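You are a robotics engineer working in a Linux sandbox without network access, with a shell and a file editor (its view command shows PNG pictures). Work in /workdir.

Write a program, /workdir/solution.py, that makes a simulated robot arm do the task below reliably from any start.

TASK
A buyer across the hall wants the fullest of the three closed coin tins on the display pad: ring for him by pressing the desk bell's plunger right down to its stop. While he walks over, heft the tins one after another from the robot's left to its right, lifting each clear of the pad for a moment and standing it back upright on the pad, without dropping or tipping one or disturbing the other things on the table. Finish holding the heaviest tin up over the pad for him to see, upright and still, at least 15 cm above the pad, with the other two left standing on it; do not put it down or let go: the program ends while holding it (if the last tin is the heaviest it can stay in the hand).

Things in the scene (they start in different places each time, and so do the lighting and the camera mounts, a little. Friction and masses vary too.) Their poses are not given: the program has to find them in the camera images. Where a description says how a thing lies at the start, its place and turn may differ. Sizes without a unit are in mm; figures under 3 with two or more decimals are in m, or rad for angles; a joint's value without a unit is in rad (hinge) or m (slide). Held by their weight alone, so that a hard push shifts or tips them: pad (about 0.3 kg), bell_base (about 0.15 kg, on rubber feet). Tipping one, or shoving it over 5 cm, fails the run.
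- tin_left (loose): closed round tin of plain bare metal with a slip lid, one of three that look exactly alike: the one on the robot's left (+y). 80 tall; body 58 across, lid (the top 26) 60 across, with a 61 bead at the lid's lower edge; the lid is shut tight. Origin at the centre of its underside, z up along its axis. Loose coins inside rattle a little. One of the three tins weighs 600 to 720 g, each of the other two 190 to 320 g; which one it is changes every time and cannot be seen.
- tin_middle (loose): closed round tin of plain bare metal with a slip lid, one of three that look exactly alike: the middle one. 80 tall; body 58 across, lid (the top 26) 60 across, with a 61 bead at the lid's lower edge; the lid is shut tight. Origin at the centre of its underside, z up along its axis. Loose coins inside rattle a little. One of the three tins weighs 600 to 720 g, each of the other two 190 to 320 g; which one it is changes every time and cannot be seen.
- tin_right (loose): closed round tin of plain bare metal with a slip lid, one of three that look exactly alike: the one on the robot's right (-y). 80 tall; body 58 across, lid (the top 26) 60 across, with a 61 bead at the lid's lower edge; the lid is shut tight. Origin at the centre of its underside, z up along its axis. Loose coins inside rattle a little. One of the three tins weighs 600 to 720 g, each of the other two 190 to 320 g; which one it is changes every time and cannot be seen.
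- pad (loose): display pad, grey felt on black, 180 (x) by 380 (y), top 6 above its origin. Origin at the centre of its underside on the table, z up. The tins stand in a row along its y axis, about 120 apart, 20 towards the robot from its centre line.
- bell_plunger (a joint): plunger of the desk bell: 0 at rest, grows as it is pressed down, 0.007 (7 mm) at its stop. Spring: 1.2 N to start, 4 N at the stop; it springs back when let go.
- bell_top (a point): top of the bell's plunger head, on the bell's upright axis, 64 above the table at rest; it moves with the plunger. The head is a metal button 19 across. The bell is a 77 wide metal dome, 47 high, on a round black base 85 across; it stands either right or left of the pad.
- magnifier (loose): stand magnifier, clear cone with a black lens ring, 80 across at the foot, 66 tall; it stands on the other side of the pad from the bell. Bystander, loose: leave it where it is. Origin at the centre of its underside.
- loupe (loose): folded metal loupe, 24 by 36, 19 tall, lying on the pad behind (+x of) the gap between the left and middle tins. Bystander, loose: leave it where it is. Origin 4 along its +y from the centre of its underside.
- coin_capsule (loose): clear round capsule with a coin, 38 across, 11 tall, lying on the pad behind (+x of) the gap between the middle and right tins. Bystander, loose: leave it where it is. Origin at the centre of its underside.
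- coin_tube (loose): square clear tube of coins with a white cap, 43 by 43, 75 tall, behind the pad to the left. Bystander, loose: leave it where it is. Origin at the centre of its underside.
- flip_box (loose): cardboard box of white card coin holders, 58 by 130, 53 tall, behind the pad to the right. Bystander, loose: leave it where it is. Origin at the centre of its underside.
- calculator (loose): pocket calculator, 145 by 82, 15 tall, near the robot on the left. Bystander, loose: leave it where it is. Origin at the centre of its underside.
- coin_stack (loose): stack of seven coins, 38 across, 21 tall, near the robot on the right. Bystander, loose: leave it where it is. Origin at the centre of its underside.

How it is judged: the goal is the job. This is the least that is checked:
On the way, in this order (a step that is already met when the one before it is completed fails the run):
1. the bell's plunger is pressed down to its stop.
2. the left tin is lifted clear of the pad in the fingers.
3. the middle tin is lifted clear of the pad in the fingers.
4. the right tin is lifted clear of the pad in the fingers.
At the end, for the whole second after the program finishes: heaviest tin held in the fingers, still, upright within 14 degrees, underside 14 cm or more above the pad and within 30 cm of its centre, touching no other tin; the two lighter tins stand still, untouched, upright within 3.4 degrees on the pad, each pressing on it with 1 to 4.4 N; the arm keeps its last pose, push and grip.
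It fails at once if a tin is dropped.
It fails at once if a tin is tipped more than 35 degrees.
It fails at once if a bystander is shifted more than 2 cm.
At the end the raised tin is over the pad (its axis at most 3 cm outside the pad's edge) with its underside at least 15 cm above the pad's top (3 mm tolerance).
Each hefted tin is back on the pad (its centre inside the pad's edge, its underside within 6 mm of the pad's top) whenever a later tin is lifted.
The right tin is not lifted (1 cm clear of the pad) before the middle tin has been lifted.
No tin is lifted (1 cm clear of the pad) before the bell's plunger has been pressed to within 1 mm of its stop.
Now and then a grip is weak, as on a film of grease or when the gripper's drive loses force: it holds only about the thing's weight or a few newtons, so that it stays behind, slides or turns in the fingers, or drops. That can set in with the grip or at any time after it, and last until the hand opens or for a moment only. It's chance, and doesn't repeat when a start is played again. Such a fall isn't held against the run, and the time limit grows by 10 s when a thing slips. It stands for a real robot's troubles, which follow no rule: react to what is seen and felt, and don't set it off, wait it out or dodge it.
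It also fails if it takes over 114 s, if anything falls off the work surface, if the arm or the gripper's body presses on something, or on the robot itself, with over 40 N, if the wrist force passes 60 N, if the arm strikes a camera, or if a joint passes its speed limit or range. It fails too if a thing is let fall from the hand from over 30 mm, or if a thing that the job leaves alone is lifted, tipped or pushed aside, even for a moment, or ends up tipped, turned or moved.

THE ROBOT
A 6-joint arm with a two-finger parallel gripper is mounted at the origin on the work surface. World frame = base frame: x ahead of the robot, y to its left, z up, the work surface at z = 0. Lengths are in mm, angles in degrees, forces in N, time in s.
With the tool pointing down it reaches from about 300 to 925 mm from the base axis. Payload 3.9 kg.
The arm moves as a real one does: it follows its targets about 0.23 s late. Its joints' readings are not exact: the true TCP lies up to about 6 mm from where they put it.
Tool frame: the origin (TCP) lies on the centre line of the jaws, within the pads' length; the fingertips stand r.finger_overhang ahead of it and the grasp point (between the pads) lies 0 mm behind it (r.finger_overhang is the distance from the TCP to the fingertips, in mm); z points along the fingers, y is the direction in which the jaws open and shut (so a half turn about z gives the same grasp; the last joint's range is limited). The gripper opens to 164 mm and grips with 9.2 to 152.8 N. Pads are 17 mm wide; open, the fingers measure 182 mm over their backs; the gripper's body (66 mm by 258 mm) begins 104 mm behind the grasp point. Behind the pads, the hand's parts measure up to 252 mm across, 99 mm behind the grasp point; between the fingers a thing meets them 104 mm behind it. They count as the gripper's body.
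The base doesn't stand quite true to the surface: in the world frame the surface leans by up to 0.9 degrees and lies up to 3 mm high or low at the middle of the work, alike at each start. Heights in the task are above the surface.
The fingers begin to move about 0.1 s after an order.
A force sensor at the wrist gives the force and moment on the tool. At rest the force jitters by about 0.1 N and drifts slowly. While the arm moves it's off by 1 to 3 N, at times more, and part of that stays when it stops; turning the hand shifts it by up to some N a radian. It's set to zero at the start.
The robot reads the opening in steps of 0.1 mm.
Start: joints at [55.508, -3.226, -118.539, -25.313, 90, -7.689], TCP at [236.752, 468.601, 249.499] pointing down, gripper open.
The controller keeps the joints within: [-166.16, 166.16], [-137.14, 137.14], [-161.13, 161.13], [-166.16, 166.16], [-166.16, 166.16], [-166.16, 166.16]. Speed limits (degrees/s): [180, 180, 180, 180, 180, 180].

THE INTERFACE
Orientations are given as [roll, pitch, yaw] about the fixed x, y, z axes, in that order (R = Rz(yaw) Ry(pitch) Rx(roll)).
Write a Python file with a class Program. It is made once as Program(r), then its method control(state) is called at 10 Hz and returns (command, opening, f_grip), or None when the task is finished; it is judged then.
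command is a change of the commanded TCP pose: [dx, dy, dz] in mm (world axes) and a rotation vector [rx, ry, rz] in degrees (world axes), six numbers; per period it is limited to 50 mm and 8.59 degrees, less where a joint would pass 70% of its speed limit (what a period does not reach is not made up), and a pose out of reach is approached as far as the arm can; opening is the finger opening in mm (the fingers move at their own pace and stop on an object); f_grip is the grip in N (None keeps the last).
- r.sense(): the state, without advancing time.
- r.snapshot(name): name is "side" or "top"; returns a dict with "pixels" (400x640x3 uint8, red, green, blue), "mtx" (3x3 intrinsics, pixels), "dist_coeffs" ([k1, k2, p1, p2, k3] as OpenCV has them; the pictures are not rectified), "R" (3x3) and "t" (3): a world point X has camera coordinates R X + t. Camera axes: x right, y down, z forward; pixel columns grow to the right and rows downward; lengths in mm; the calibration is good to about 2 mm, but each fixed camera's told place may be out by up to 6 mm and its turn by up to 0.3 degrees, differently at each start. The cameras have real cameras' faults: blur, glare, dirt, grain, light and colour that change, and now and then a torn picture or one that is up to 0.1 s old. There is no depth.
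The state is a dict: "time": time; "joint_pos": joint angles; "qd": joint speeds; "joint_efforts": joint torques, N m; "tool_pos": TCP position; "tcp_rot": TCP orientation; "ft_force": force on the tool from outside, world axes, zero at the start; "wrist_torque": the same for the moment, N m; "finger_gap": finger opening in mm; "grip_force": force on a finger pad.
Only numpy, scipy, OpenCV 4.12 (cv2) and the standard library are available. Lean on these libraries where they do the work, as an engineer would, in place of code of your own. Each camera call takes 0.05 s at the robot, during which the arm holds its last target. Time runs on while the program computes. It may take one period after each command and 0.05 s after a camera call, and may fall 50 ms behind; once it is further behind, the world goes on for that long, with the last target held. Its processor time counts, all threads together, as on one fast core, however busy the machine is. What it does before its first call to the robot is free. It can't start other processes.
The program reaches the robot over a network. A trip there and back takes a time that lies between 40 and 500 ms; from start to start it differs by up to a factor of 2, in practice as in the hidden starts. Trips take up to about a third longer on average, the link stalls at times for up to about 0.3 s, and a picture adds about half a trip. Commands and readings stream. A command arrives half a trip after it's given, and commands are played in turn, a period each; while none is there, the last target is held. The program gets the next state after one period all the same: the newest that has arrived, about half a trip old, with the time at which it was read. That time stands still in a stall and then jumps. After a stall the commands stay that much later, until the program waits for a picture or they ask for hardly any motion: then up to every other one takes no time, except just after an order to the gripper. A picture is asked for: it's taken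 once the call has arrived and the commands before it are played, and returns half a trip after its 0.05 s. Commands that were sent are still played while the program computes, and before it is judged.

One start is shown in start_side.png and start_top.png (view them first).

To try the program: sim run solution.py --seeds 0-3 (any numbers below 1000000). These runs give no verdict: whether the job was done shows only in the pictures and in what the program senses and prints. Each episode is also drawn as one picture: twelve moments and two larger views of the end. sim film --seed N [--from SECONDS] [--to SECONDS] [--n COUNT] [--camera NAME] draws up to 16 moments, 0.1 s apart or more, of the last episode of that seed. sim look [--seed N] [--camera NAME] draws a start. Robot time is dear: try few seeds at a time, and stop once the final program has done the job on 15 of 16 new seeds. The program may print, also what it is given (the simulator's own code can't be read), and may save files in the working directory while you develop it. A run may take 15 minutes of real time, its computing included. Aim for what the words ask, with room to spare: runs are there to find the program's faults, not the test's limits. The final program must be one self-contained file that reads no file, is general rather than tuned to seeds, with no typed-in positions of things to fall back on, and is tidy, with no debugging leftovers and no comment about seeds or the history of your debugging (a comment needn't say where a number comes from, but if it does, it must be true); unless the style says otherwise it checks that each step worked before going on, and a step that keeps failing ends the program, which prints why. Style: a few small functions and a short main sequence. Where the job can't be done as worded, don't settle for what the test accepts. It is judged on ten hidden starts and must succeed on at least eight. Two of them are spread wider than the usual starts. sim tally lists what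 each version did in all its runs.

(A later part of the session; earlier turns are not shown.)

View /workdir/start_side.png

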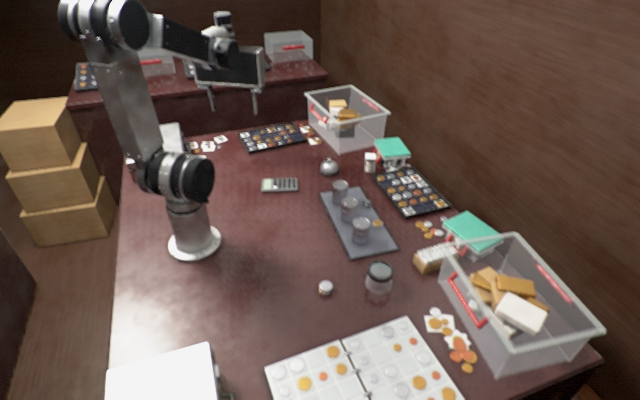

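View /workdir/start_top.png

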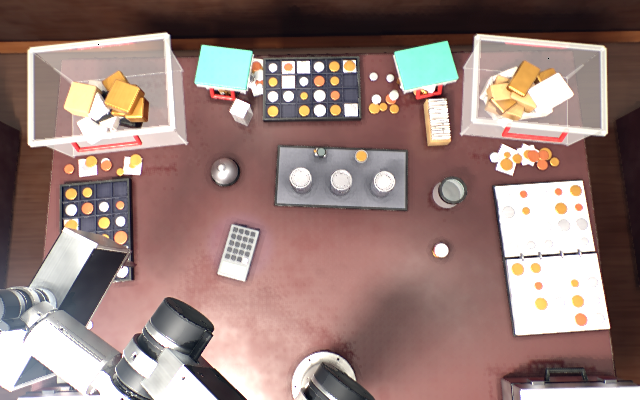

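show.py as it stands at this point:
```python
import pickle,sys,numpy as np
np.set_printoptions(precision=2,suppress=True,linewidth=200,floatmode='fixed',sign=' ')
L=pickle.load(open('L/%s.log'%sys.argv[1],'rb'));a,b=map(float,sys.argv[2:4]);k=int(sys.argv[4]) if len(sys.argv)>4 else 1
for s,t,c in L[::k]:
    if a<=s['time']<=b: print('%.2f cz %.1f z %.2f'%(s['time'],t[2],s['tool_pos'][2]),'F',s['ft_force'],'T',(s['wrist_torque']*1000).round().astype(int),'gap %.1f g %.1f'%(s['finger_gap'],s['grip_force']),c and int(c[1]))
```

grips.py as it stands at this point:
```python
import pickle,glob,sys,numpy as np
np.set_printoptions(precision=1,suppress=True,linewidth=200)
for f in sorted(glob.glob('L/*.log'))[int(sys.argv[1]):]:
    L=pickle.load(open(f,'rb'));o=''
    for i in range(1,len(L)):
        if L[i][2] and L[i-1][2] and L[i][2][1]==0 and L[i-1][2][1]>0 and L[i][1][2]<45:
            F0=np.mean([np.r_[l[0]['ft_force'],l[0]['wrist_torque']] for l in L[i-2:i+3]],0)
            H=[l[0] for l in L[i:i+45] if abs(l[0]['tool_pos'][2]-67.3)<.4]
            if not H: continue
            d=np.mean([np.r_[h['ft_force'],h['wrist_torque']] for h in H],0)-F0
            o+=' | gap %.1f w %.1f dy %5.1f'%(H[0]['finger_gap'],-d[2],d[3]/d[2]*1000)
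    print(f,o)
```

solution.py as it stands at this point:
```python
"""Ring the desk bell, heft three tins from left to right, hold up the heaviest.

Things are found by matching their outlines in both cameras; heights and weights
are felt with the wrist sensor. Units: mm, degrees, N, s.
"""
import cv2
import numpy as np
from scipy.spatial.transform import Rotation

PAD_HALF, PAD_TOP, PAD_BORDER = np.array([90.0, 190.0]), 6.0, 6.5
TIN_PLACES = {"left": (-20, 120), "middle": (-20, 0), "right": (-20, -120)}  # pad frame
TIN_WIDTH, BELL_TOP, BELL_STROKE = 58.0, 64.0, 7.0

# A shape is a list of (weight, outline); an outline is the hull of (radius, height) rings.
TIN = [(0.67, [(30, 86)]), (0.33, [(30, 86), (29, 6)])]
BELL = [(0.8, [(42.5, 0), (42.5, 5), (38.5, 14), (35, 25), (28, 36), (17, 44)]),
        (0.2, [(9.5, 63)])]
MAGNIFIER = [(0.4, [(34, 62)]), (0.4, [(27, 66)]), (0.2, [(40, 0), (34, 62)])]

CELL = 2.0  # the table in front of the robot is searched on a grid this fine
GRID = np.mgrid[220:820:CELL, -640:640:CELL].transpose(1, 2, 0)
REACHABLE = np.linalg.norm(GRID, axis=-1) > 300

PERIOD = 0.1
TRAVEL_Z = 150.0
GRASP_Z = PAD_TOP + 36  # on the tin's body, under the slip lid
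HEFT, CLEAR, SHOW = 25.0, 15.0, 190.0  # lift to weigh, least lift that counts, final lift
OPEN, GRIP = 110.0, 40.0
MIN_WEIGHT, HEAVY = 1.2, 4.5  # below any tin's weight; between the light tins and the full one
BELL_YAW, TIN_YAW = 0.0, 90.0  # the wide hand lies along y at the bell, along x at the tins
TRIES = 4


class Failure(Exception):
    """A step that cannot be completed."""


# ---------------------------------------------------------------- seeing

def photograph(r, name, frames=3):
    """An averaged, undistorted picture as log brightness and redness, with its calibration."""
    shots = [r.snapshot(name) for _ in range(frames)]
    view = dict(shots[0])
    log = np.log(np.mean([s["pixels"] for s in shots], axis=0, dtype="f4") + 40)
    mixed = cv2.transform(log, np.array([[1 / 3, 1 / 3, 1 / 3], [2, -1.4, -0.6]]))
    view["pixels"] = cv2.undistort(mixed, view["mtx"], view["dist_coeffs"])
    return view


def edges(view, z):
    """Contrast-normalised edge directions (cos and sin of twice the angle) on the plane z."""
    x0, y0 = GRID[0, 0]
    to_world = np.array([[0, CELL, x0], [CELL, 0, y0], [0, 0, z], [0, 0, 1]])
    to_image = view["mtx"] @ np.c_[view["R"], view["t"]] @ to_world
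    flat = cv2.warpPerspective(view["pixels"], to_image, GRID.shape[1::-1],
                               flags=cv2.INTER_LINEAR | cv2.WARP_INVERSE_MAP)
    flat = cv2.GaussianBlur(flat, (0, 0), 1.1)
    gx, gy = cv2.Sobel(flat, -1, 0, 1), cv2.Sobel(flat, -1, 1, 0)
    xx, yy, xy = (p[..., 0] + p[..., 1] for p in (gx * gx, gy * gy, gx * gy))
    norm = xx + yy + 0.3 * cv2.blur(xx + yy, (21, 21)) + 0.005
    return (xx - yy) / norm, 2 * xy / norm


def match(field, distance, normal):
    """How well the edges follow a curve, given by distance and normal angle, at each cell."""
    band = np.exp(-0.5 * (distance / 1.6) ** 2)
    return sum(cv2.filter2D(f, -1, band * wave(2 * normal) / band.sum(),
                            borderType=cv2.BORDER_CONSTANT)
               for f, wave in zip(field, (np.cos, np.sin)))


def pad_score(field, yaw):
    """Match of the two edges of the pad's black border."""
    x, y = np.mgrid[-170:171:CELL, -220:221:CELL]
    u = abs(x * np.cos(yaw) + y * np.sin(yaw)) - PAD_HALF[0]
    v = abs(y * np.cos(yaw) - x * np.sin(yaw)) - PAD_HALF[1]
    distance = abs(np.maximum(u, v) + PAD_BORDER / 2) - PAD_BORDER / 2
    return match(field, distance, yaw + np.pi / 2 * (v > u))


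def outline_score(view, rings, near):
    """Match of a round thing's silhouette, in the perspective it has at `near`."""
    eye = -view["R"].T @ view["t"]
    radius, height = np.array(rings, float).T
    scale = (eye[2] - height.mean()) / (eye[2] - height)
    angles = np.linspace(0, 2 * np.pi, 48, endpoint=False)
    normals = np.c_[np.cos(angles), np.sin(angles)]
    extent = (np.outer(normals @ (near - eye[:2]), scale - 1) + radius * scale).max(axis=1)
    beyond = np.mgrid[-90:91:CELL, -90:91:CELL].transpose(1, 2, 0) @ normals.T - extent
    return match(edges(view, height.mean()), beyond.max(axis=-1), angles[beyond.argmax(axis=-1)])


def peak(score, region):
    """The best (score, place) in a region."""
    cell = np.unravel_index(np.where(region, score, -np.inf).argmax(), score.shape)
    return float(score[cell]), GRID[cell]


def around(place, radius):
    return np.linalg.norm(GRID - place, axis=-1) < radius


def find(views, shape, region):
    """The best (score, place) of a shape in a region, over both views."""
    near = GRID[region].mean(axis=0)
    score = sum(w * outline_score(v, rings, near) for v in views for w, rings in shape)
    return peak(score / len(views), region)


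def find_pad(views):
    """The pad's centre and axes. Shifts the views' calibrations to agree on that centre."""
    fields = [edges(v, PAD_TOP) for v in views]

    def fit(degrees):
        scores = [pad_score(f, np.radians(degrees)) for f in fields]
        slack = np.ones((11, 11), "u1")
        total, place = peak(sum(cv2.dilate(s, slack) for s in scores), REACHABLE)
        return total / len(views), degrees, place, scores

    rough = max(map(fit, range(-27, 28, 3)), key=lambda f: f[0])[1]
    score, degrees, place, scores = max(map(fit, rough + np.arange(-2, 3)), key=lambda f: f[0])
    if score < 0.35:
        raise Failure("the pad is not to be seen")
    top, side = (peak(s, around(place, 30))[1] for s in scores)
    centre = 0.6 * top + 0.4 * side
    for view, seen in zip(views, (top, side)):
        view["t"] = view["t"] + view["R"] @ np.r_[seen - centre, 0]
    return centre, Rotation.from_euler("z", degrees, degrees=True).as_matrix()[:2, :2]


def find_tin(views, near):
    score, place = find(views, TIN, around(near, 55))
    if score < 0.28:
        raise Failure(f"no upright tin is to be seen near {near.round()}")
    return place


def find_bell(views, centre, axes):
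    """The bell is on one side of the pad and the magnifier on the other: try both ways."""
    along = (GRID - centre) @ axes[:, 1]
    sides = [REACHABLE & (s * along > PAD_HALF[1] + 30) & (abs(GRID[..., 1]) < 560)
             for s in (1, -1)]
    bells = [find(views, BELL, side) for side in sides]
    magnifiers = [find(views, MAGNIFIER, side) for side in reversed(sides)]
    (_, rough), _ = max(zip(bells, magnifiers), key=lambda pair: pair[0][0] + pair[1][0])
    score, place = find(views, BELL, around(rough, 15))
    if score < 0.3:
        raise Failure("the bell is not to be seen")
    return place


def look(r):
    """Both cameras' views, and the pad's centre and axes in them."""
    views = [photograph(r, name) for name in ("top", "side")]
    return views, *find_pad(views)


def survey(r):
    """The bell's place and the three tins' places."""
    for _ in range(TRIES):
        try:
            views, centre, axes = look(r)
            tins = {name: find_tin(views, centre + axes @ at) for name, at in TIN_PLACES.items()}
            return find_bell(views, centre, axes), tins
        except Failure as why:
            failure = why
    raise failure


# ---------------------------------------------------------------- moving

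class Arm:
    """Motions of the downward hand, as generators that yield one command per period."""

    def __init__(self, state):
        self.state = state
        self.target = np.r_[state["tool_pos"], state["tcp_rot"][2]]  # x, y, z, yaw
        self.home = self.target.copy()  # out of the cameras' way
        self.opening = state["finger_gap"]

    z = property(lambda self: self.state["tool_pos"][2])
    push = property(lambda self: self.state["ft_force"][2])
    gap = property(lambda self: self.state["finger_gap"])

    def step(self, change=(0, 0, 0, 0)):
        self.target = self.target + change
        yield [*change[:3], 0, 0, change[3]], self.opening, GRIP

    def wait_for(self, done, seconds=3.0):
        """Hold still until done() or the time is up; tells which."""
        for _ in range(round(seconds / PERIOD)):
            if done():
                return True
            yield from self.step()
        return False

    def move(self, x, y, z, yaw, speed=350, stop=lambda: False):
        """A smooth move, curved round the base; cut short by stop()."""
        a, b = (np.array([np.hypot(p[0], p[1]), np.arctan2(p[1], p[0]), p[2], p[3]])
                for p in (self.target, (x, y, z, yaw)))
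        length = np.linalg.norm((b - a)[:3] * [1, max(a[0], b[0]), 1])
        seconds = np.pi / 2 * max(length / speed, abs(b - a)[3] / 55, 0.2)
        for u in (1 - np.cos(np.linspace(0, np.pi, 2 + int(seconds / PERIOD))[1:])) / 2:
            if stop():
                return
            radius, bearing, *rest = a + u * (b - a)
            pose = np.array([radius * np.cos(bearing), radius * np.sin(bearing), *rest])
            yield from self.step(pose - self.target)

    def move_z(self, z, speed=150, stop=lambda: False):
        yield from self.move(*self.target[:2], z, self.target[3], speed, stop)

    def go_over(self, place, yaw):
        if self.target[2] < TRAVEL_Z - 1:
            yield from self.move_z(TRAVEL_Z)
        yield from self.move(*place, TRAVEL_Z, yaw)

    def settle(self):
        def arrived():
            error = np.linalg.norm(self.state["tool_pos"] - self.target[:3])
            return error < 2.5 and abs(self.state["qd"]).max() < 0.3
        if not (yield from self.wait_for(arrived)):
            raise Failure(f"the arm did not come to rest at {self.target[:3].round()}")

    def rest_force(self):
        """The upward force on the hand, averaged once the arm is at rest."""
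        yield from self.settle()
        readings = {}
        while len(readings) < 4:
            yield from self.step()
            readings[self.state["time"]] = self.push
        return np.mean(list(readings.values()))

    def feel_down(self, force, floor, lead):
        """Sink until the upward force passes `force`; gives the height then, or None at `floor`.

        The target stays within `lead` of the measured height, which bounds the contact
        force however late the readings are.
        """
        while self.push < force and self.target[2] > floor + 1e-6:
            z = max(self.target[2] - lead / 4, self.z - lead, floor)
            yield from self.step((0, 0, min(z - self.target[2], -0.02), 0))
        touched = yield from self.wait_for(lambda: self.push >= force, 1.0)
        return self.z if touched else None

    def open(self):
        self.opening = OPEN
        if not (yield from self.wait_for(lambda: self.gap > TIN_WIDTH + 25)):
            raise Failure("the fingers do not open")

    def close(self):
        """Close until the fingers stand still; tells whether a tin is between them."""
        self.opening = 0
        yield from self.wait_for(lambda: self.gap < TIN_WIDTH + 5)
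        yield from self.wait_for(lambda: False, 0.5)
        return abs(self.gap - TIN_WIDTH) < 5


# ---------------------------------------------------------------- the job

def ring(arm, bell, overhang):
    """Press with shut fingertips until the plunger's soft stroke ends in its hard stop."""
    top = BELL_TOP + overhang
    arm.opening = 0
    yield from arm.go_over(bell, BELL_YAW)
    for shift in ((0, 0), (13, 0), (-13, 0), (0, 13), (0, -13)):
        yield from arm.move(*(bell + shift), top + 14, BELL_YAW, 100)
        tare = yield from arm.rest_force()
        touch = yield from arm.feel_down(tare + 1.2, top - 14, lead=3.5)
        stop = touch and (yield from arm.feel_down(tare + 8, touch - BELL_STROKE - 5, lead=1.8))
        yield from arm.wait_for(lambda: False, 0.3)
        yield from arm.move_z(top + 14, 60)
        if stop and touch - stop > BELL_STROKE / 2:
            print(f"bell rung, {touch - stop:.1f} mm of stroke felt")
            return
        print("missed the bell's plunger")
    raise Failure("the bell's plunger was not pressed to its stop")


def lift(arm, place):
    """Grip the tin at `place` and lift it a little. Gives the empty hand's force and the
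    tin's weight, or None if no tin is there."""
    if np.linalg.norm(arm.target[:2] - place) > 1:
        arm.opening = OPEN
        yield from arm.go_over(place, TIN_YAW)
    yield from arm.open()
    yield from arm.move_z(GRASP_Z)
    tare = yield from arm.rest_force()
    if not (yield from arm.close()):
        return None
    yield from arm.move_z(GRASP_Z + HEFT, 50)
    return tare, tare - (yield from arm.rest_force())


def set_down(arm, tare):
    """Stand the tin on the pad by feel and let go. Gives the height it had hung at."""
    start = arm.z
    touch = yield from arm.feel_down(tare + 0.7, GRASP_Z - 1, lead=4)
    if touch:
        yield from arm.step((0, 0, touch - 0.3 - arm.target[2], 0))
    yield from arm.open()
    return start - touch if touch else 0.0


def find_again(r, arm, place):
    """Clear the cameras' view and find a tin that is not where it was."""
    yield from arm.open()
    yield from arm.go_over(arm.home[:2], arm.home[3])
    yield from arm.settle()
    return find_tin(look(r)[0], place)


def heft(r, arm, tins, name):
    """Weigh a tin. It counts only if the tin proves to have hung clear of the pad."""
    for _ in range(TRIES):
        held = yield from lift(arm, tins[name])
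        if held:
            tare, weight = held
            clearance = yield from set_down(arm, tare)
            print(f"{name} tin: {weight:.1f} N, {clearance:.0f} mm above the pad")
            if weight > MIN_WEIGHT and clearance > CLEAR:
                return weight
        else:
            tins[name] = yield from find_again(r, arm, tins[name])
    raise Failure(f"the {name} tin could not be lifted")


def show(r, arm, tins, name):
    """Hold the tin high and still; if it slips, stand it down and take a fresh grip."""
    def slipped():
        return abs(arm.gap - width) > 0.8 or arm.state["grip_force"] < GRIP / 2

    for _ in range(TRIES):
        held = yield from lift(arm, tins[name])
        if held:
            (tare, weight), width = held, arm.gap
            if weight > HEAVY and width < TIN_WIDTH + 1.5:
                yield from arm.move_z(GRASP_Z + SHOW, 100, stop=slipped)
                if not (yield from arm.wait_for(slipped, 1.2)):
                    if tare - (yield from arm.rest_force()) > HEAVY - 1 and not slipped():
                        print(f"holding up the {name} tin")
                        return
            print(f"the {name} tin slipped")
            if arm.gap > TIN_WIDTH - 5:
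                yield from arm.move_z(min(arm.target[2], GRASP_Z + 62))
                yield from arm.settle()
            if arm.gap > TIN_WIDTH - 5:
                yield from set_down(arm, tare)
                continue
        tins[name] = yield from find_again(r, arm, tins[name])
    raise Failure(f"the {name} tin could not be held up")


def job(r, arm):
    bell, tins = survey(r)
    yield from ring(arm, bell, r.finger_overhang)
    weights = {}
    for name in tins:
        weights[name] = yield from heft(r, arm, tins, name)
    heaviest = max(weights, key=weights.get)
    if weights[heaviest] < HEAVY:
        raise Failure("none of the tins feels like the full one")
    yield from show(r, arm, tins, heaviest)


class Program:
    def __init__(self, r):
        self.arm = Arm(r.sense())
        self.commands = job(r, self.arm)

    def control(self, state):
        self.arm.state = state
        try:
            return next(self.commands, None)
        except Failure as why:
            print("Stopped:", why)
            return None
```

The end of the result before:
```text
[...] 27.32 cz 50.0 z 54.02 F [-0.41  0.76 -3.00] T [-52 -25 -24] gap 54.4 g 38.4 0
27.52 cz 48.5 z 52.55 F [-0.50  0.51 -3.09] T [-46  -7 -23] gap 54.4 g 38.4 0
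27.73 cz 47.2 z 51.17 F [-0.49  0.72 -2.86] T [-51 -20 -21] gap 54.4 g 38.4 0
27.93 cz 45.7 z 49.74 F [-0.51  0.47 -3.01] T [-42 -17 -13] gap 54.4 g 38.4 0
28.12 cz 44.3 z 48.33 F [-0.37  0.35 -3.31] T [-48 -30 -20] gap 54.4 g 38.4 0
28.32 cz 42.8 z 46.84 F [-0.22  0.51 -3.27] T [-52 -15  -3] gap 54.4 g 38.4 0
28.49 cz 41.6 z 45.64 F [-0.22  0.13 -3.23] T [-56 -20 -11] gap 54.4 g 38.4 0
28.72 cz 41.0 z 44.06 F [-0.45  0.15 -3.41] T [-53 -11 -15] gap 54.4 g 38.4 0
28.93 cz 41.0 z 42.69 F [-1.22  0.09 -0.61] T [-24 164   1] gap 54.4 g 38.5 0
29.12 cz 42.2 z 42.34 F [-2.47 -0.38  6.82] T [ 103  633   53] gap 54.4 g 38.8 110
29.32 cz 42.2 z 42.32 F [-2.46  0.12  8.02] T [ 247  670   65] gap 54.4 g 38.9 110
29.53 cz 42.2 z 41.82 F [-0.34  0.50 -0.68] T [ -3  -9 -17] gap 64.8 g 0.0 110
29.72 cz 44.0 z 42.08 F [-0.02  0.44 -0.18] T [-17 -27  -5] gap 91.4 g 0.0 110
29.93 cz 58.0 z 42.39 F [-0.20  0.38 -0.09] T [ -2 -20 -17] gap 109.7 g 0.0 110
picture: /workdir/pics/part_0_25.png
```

```bash
cd /workdir; python3 show.py 4431793733 25 50 | awk '$(NF-1)>0' | cut -c1-110 | awk '{g=$(NF-3); if (g!=p) print; p=g}'
```

View /workdir/pics/part_0_25.png

```text
25.07 cz 45.4 z 49.39 F [ 0.07 -0.15 -6.33] T [-59 -16   7] gap 57.7 g 39.8 0
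31.95 cz 42.0 z 42.31 F [ 0.34 -0.30  0.43] T [ -31 -171   -8] gap 57.8 g 39.8 0
32.17 cz 42.0 z 42.24 F [-0.10 -0.14 -1.95] T [-36  -9 -13] gap 54.6 g 35.0 0
39.38 cz 41.4 z 41.70 F [-1.43 -1.07  5.17] T [-115  430   59] gap 54.5 g 34.9 110
39.58 cz 41.4 z 41.64 F [-0.81 -0.93  3.99] T [-145  218   31] gap 54.8 g 18.8 110
44.92 cz 42.0 z 42.30 F [-1.05  0.61  2.93] T [ 161  452    0] gap 58.0 g 39.9 0
45.58 cz 45.7 z 42.45 F [-0.17  1.97  3.47] T [ 407  106   33] gap 53.4 g 38.8 0
```

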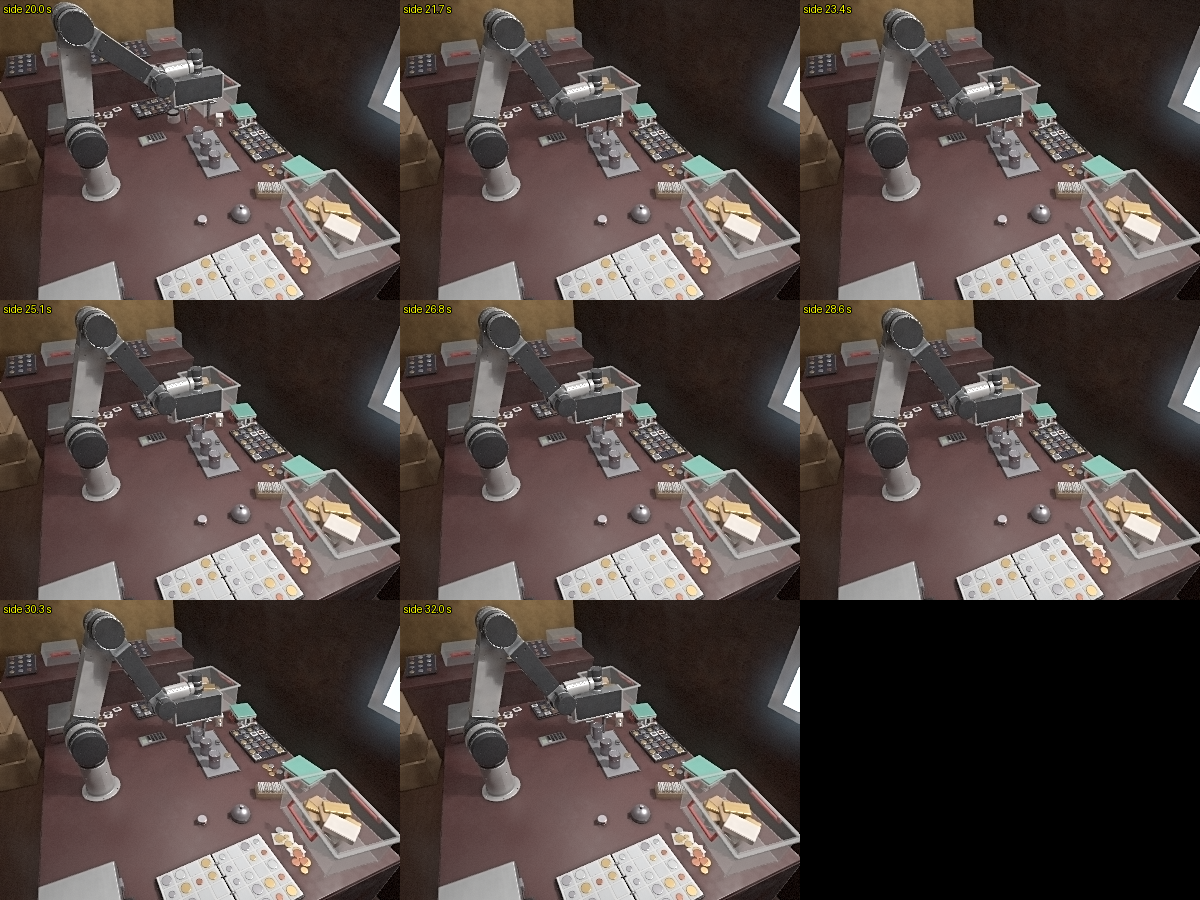

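```bash
cd /workdir; python3 - <<'E'
s=open('solution.py').read()
def rep(a,b):
    global s
    assert s.count(a)==1,a
    s=s.replace(a,b)
rep("GRASP_Z = PAD_TOP + 36  # on the tin's body, under the slip lid","GRASP_Z = PAD_TOP + 42  # on the tin's body, under the slip lid")
rep("OPEN, GRIP = 110.0, 40.0","OPEN, GRIP = 110.0, 25.0")
rep("MIN_WEIGHT, HEAVY = 1.2, 4.5","MIN_WEIGHT, HEAVY = 0.9, 4.5")
a=s.index("    def rest_force");b=s.index("    def feel_down")
s=s[:a]+'''    def rest_load(self):
        """The upward force and the moment about x (N mm), averaged once the arm is at rest."""
        yield from self.settle()
        readings = {}
        while len(readings) < 5:
            yield from self.step()
            readings[self.state["time"]] = self.push, 1000 * self.state["wrist_torque"][0]
        return np.mean(list(readings.values()), axis=0)

'''+s[b:]
rep('''    gap = property(lambda self: self.state["finger_gap"])
''','''    gap = property(lambda self: self.state["finger_gap"])
    holding = property(lambda self: abs(self.gap - TIN_WIDTH) < 10)
''')
rep('''        """Close until the fingers stand still; tells whether a tin is between them."""
''','')
rep('''        yield from self.wait_for(lambda: False, 0.5)
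        return abs(self.gap - TIN_WIDTH) < 5
''','''        yield from self.pause(0.4)
''')
rep('''    def move(self''','''    def pause(self, seconds):
        yield from self.wait_for(lambda: False, seconds)

    def move(self''')
rep("yield from arm.wait_for(lambda: False, 0.3)","yield from arm.pause(0.3)")
rep("        tare = yield from arm.rest_force()\n        touch","        tare, _ = yield from arm.rest_load()\n        touch")
a=s.index("def lift(");b=s.index("class Program")
s=s[:a]+'''def lift(arm, tins, name):
    """Grip a tin and raise it a little; gives the empty hand's force and the tin's weight.

    The weight's moment tells how far the tin hangs beside the jaws. That corrects its
    place and, as the cameras' error is shared, the places of the tins further right.
    """
    arm.opening = OPEN
    if np.linalg.norm(arm.target[:2] - tins[name]) > 25:
        yield from arm.go_over(tins[name], TIN_YAW)
    yield from arm.open()
    yield from arm.move(*tins[name], GRASP_Z, TIN_YAW, 150)
    empty = yield from arm.rest_load()
    yield from arm.close()
    if not arm.holding:
        return empty[0], 0.0
    yield from arm.move_z(GRASP_Z + HEFT, 50)
    weight, moment = empty - (yield from arm.rest_load())
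    if weight > MIN_WEIGHT and abs(moment / weight) < 22:
        names = list(tins)
        for other in names[names.index(name):]:
            share = 0.9 if other == name else 0.6
            tins[other] = tins[other] + [0, share * moment / weight]
    return empty[0], weight


def set_down(arm, tare):
    """Stand the tin on the pad by feel and let go; gives the height it had hung at."""
    start = arm.z
    touch = yield from arm.feel_down(tare + 0.7, GRASP_Z - 1, lead=4)
    if touch:
        yield from arm.step((0, 0, touch - 0.3 - arm.target[2], 0))
    yield from arm.open()
    return start - touch if touch else 0.0


def find_again(r, arm, tins, name):
    """Clear the cameras' view and look for a tin that has left the fingers."""
    print(f"the {name} tin is not in the fingers, looking for it")
    yield from arm.open()
    yield from arm.go_over(arm.home[:2], arm.home[3])
    yield from arm.settle()
    tins[name] = retry(lambda: find_tin(look(r)[0], tins[name]))


def heft(r, arm, tins, name):
    """Weigh a tin. The weight counts only if the tin proves to have hung clear of the pad."""
    for _ in range(TRIES):
        tare, weight = yield from lift(arm, tins, name)
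        if not arm.holding:
            yield from find_again(r, arm, tins, name)
            continue
        clearance = yield from set_down(arm, tare)
        print(f"{name} tin: {weight:.1f} N, {clearance:.0f} mm above the pad")
        if weight > MIN_WEIGHT and clearance > CLEAR:
            return weight
    raise Failure(f"the {name} tin could not be lifted")


def hold_up(arm, tare):
    """Raise the gripped tin and hold it still; tells whether the grip stayed sound."""
    width = arm.gap

    def slipped():
        on_body = abs(arm.gap - width) < 0.8 and arm.gap < TIN_WIDTH + 1.8
        return not on_body or arm.state["grip_force"] < GRIP / 2

    yield from arm.move_z(GRASP_Z + SHOW, 100, stop=slipped)
    if (yield from arm.wait_for(slipped, 1.0)):
        return False
    force, _ = yield from arm.rest_load()
    return tare - force > HEAVY - 1 and not slipped()


def show(r, arm, tins, name):
    """End with the tin held high; if it slips, stand it down and take a fresh grip."""
    for _ in range(TRIES):
        tare, weight = yield from lift(arm, tins, name)
        if weight > HEAVY and (yield from hold_up(arm, tare)):
            print(f"holding up the {name} tin")
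            return
        print(f"the {name} tin slipped")
        if arm.holding:  # down to where even a tin held by its top is still clear
            yield from arm.move_z(min(arm.target[2], TIN_HEIGHT + PAD_TOP + 20))
            yield from arm.settle()
        if arm.holding:
            yield from set_down(arm, tare)
        else:
            yield from find_again(r, arm, tins, name)
    raise Failure(f"the {name} tin could not be held up")


def job(r, arm):
    bell, tins = retry(lambda: survey(r))
    yield from ring(arm, bell, r.finger_overhang)
    weights = {}
    for name in TIN_PLACES:
        weights[name] = yield from heft(r, arm, tins, name)
    heaviest = max(weights, key=weights.get)
    if weights[heaviest] < HEAVY:
        raise Failure("none of the tins feels like the full one")
    yield from show(r, arm, tins, heaviest)


'''+s[b:]
a=s.index("def survey(");b=s.index("# ---------------------------------------------------------------- moving")
s=s[:a]+'''def survey(r):
    """The bell's place and the three tins' places."""
    views, centre, axes = look(r)
    tins = {name: find_tin(views, centre + axes @ at) for name, at in TIN_PLACES.items()}
    return find_bell(views, centre, axes), tins


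def retry(search):
    """Repeat a failed search, since glare and torn pictures pass."""
    for _ in range(TRIES - 1):
        try:
            return search()
        except Failure as why:
            print(f"{why}, looking again")
    return search()


'''+s[b:]
rep("TIN_WIDTH, BELL_TOP, BELL_STROKE = 58.0, 64.0, 7.0","TIN_WIDTH, TIN_HEIGHT = 58.0, 80.0\nBELL_TOP, BELL_STROKE = 64.0, 7.0")
open('solution.py','w').write(s)
E
sed -i 's/L\[i\]\[1\]\[2\]<45/L[i][1][2]<50/; s/67.3/73.3/' grips.py
cat > t6.py <<'E'
import pickle,glob,sys,numpy as np,solution as S
np.set_printoptions(precision=2,suppress=True,linewidth=200)
class R:
    def __init__(s,sh): s.sh=sh; s.i={'top':0,'side':0}
    def snapshot(s,n): s.i[n]+=1; return s.sh[n][(s.i[n]-1)%len(s.sh[n])]
D=[(f,pickle.load(open(f,'rb'))) for f in sorted(glob.glob('d/p*.pkl'))]
for f in sorted(glob.glob('L/*.img')):
    x=pickle.load(open(f,'rb'))[:6]; D.append((f,{n:[s for m,s in x if m==n] for n in('top','side')}))
f0=S.find;log=[]
def find(*a): r=f0(*a);log.append(r[0]);return r
S.find=find
for f,d in D[int(sys.argv[1]):]:
    log.clear(); V,c,ax=S.look(R(d)); T=[S.find_tin(V,c+ax@p) for p in S.TIN_PLACES.values()]; b=S.find_bell(V,c,ax)
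    reg=S.around(c,150)&(abs((S.GRID-c)@ax[:,0])<80)
    for t in T: reg&=~S.around(t,30)
    l=np.array(log); print(f[-14:],'tins',l[:3],'bell %.2f'%l[-1],'side margin %.2f'%abs(l[3]+l[5]-l[4]-l[6]),'false tin %.2f'%f0(V,S.TIN,reg)[0],b)
E
python3 t6.py 0; cat solution.py wrap.txt > dev.py; sim run dev.py --seeds 16,23,27-32 | grep -v drawn; python3 grips.py 14
```

```text
3060092166.pkl tins [0.58 0.6  0.73] bell 0.64 side margin 0.37 false tin 0.27 [ 464. -316.]
3322399270.pkl tins [0.67 0.57 0.65] bell 0.66 side margin 0.63 false tin 0.22 [446. 256.]
1285424009.pkl tins [0.58 0.63 0.66] bell 0.55 side margin 0.40 false tin 0.26 [ 562. -344.]
1434228180.pkl tins [0.49 0.52 0.59] bell 0.52 side margin 0.42 false tin 0.24 [396. 432.]
1468151978.pkl tins [0.64 0.51 0.57] bell 0.62 side margin 0.53 false tin 0.23 [450. 322.]
1490168397.pkl tins [0.64 0.55 0.53] bell 0.62 side margin 0.52 false tin 0.20 [516. 372.]
6724453845.pkl tins [0.61 0.59 0.66] bell 0.53 side margin 0.52 false tin 0.21 [516. 296.]
6840787528.pkl tins [0.6  0.59 0.59] bell 0.64 side margin 0.69 false tin 0.25 [410. 444.]
7253367794.pkl tins [0.72 0.6  0.53] bell 0.64 side margin 0.53 false tin 0.32 [ 580. -364.]
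7450382812.pkl tins [0.69 0.55 0.54] bell 0.56 side margin 0.49 false tin 0.22 [458. 444.]
2611822144.pkl tins [0.57 0.42 0.42] bell 0.66 side margin 0.57 false tin 0.24 [424. 318.]
2850254340.pkl tins [0.66 0.57 0.64] bell 0.70 side margin 0.65 false tin 0.27 [ 420. -374.]
3266465395.pkl tins [0.68 0.67 0.71] bell 0.57 side margin 0.46 false tin 0.23 [ 366. -410.]
3433499385.pkl tins [0.63 0.55 0.63] bell 0.53 side margin 0.52 false tin 0.26 [594. 346.]
6967226535.pkl tins [0.57 0.61 0.64] bell 0.54 side margin 0.43 false tin 0.27 [ 442. -418.]
7055537959.pkl tins [0.63 0.46 0.4 ] bell 0.62 side margin 0.45 false tin 0.32 [ 534. -380.]
4270075463.img tins [0.58 0.6  0.73] bell 0.64 side margin 0.37 false tin 0.27 [ 464. -316.]
4270075464.img tins [0.67 0.57 0.65] bell 0.66 side margin 0.63 false tin 0.22 [446. 256.]
4431723605.img tins [0.61 0.51 0.54] bell 0.67 side margin 0.59 false tin 0.23 [ 540. -308.]
4431787829.img tins [0.63 0.52 0.54] bell 0.61 side margin 0.49 false tin 0.23 [ 422. -408.]
4431793733.img tins [0.64 0.59 0.53] bell 0.56 side margin 0.46 false tin 0.24 [346. 394.]
4431798825.img tins [0.6  0.63 0.6 ] bell 0.64 side margin 0.50 false tin 0.27 [462. 352.]
4518314427.img tins [0.69 0.7  0.6 ] bell 0.65 side margin 0.48 false tin 0.22 [ 570. -384.]
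4518336464.img tins [0.63 0.52 0.54] bell 0.61 side margin 0.49 false tin 0.23 [ 422. -408.]
4518379766.img tins [0.75 0.7  0.67] bell 0.60 side margin 0.46 false tin 0.29 [ 506. -420.]
4518500028.img tins [0.59 0.56 0.57] bell 0.59 side margin 0.46 false tin 0.29 [442. 408.]
4556338641.img tins [0.66 0.61 0.6 ] bell 0.62 side margin 0.53 false tin 0.30 [ 476. -404.]
4560685118.img tins [0.69 0.67 0.68] bell 0.69 side margin 0.76 false tin 0.35 [494. 452.]
4561788222.img tins [0.59 0.53 0.6 ] bell 0.65 side margin 0.61 false tin 0.21 [ 510. -386.]
4563562978.img tins [0.68 0.67 0.68] bell 0.68 side margin 0.63 false tin 0.24 [ 518. -310.]
seed 16: ran (65.38 s, 1.68 s of it while the program computed)
  peaks (forces smoothed over 0.04 s; joint_speed as a share of its limit): {'wrist_N': 30.22, 'joint_speed': 0.41}
  printed:
    log 4817570693
    bell rung, 7.0 mm of stroke felt
    left tin: 7.1 N, 25 mm above the pad
    middle tin: 2.5 N, 25 mm above the pad
    right tin: 2.3 N, 20 mm above the pad
    holding up the left tin
seed 23: ran (67.15 s, 1.72 s of it while the program computed)
  peaks (forces smoothed over 0.04 s; joint_speed as a share of its limit): {'wrist_N': 16.75, 'joint_speed': 0.17}
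  printed:
    log 4817567991
    bell rung, 6.9 mm of stroke felt
    left tin: 3.4 N, 25 mm above the pad
    middle tin: 6.7 N, 25 mm above the pad
    right tin: 1.6 N, 25 mm above the pad
    holding up the middle tin
seed 27: ran (63.77 s, 1.63 s of it while the program computed)
  peaks (forces smoothed over 0.04 s; joint_speed as a share of its limit): {'wrist_N': 19.57, 'joint_speed': 0.19}
  printed:
    log 4817560093
    bell rung, 4.8 mm of stroke felt
    left tin: 3.3 N, 25 mm above the pad
    middle tin: 2.3 N, 25 mm above the pad
    right tin: 6.4 N, 25 mm above the pad
    holding up the right tin
seed 28: ran (66.63 s, 1.69 s of it while the program computed)
  peaks (forces smoothed over 0.04 s; joint_speed as a share of its limit): {'wrist_N': 26.89, 'joint_speed': 0.21}
  printed:
    log 4817485581
    bell rung, 7.0 mm of stroke felt
    left tin: 6.7 N, 25 mm above the pad
    middle tin: 1.9 N, 25 mm above the pad
    right tin: 2.8 N, 23 mm above the pad
    holding up the left tin
seed 29: ran (70.72 s, 1.72 s of it while the program computed)
  peaks (forces smoothed over 0.04 s; joint_speed as a share of its limit): {'wrist_N': 25.01, 'joint_speed': 0.4}
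  printed:
    log 4856458347
    bell rung, 7.0 mm of stroke felt
    left tin: 6.0 N, 25 mm above the pad
    middle tin: 1.6 N, 23 mm above the pad
    right tin: 2.8 N, 25 mm above the pad
    holding up the left tin
seed 30: ran (69.93 s, 1.68 s of it while the program computed)
  peaks (forces smoothed over 0.04 s; joint_speed as a share of its limit): {'wrist_N': 19.91, 'joint_speed': 0.19}
  printed:
    log 4857604130
    bell rung, 6.0 mm of stroke felt
    left tin: 2.8 N, 25 mm above the pad
    middle tin: 6.1 N, 25 mm above the pad
    right tin: 2.2 N, 25 mm above the pad
    holding up the middle tin
seed 31: ran (67.08 s, 1.62 s of it while the program computed)
  peaks (forces smoothed over 0.04 s; joint_speed as a share of its limit): {'wrist_N': 16.1, 'joint_speed': 0.38}
  printed:
    log 4858579707
    bell rung, 6.2 mm of stroke felt
    left tin: 2.5 N, 25 mm above the pad
    middle tin: 7.3 N, 25 mm above the pad
    right tin: 3.4 N, 25 mm above the pad
    holding up the middle tin
seed 32: ran (67.03 s, 1.67 s of it while the program computed)
  peaks (forces smoothed over 0.04 s; joint_speed as a share of its limit): {'wrist_N': 14.78, 'joint_speed': 0.37}
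  printed:
    log 4862107024
    bell rung, 7.3 mm of stroke felt
    left tin: 2.8 N, 25 mm above the pad
    middle tin: 6.8 N, 25 mm above the pad
    right tin: 2.1 N, 25 mm above the pad
    holding up the middle tin
8 run
L/4817485581.log  | gap 58.8 w 6.7 dy   1.7 | gap 58.8 w 1.9 dy  -1.1 | gap 58.8 w 2.8 dy   1.3 | gap 58.8 w 7.2 dy   2.0
L/4817560093.log  | gap 58.3 w 3.3 dy   6.2 | gap 58.8 w 2.2 dy  -2.7 | gap 58.8 w 6.4 dy   0.9 | gap 58.8 w 6.7 dy   1.8
L/4817567991.log  | gap 58.3 w 3.4 dy   8.0 | gap 58.8 w 6.6 dy   3.0 | gap 58.8 w 1.7 dy  -3.3 | gap 58.8 w 6.8 dy   0.3
L/4817570693.log  | gap 58.0 w 7.1 dy   9.2 | gap 58.8 w 2.4 dy   1.1 | gap 58.8 w 2.3 dy   3.5 | gap 58.8 w 6.5 dy   2.9
L/4856458347.log  | gap 58.6 w 6.0 dy   6.9 | gap 58.8 w 1.5 dy  -6.8 | gap 58.8 w 2.8 dy   5.3 | gap 58.8 w 6.8 dy   1.7
L/4857604130.log  | gap 58.8 w 2.8 dy   6.4 | gap 58.8 w 6.1 dy  -1.0 | gap 58.8 w 2.2 dy   0.7 | gap 58.8 w 6.5 dy  -1.2
L/4858579707.log  | gap 58.8 w 2.5 dy   4.1 | gap 58.8 w 7.2 dy   1.0 | gap 58.8 w 3.3 dy  -0.8 | gap 58.8 w 6.8 dy   1.3
L/4862107024.log  | gap 58.7 w 2.8 dy  -3.6 | gap 58.8 w 6.8 dy  -3.9 | gap 58.8 w 2.1 dy   0.6 | gap 58.8 w 7.0 dy   2.1
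```

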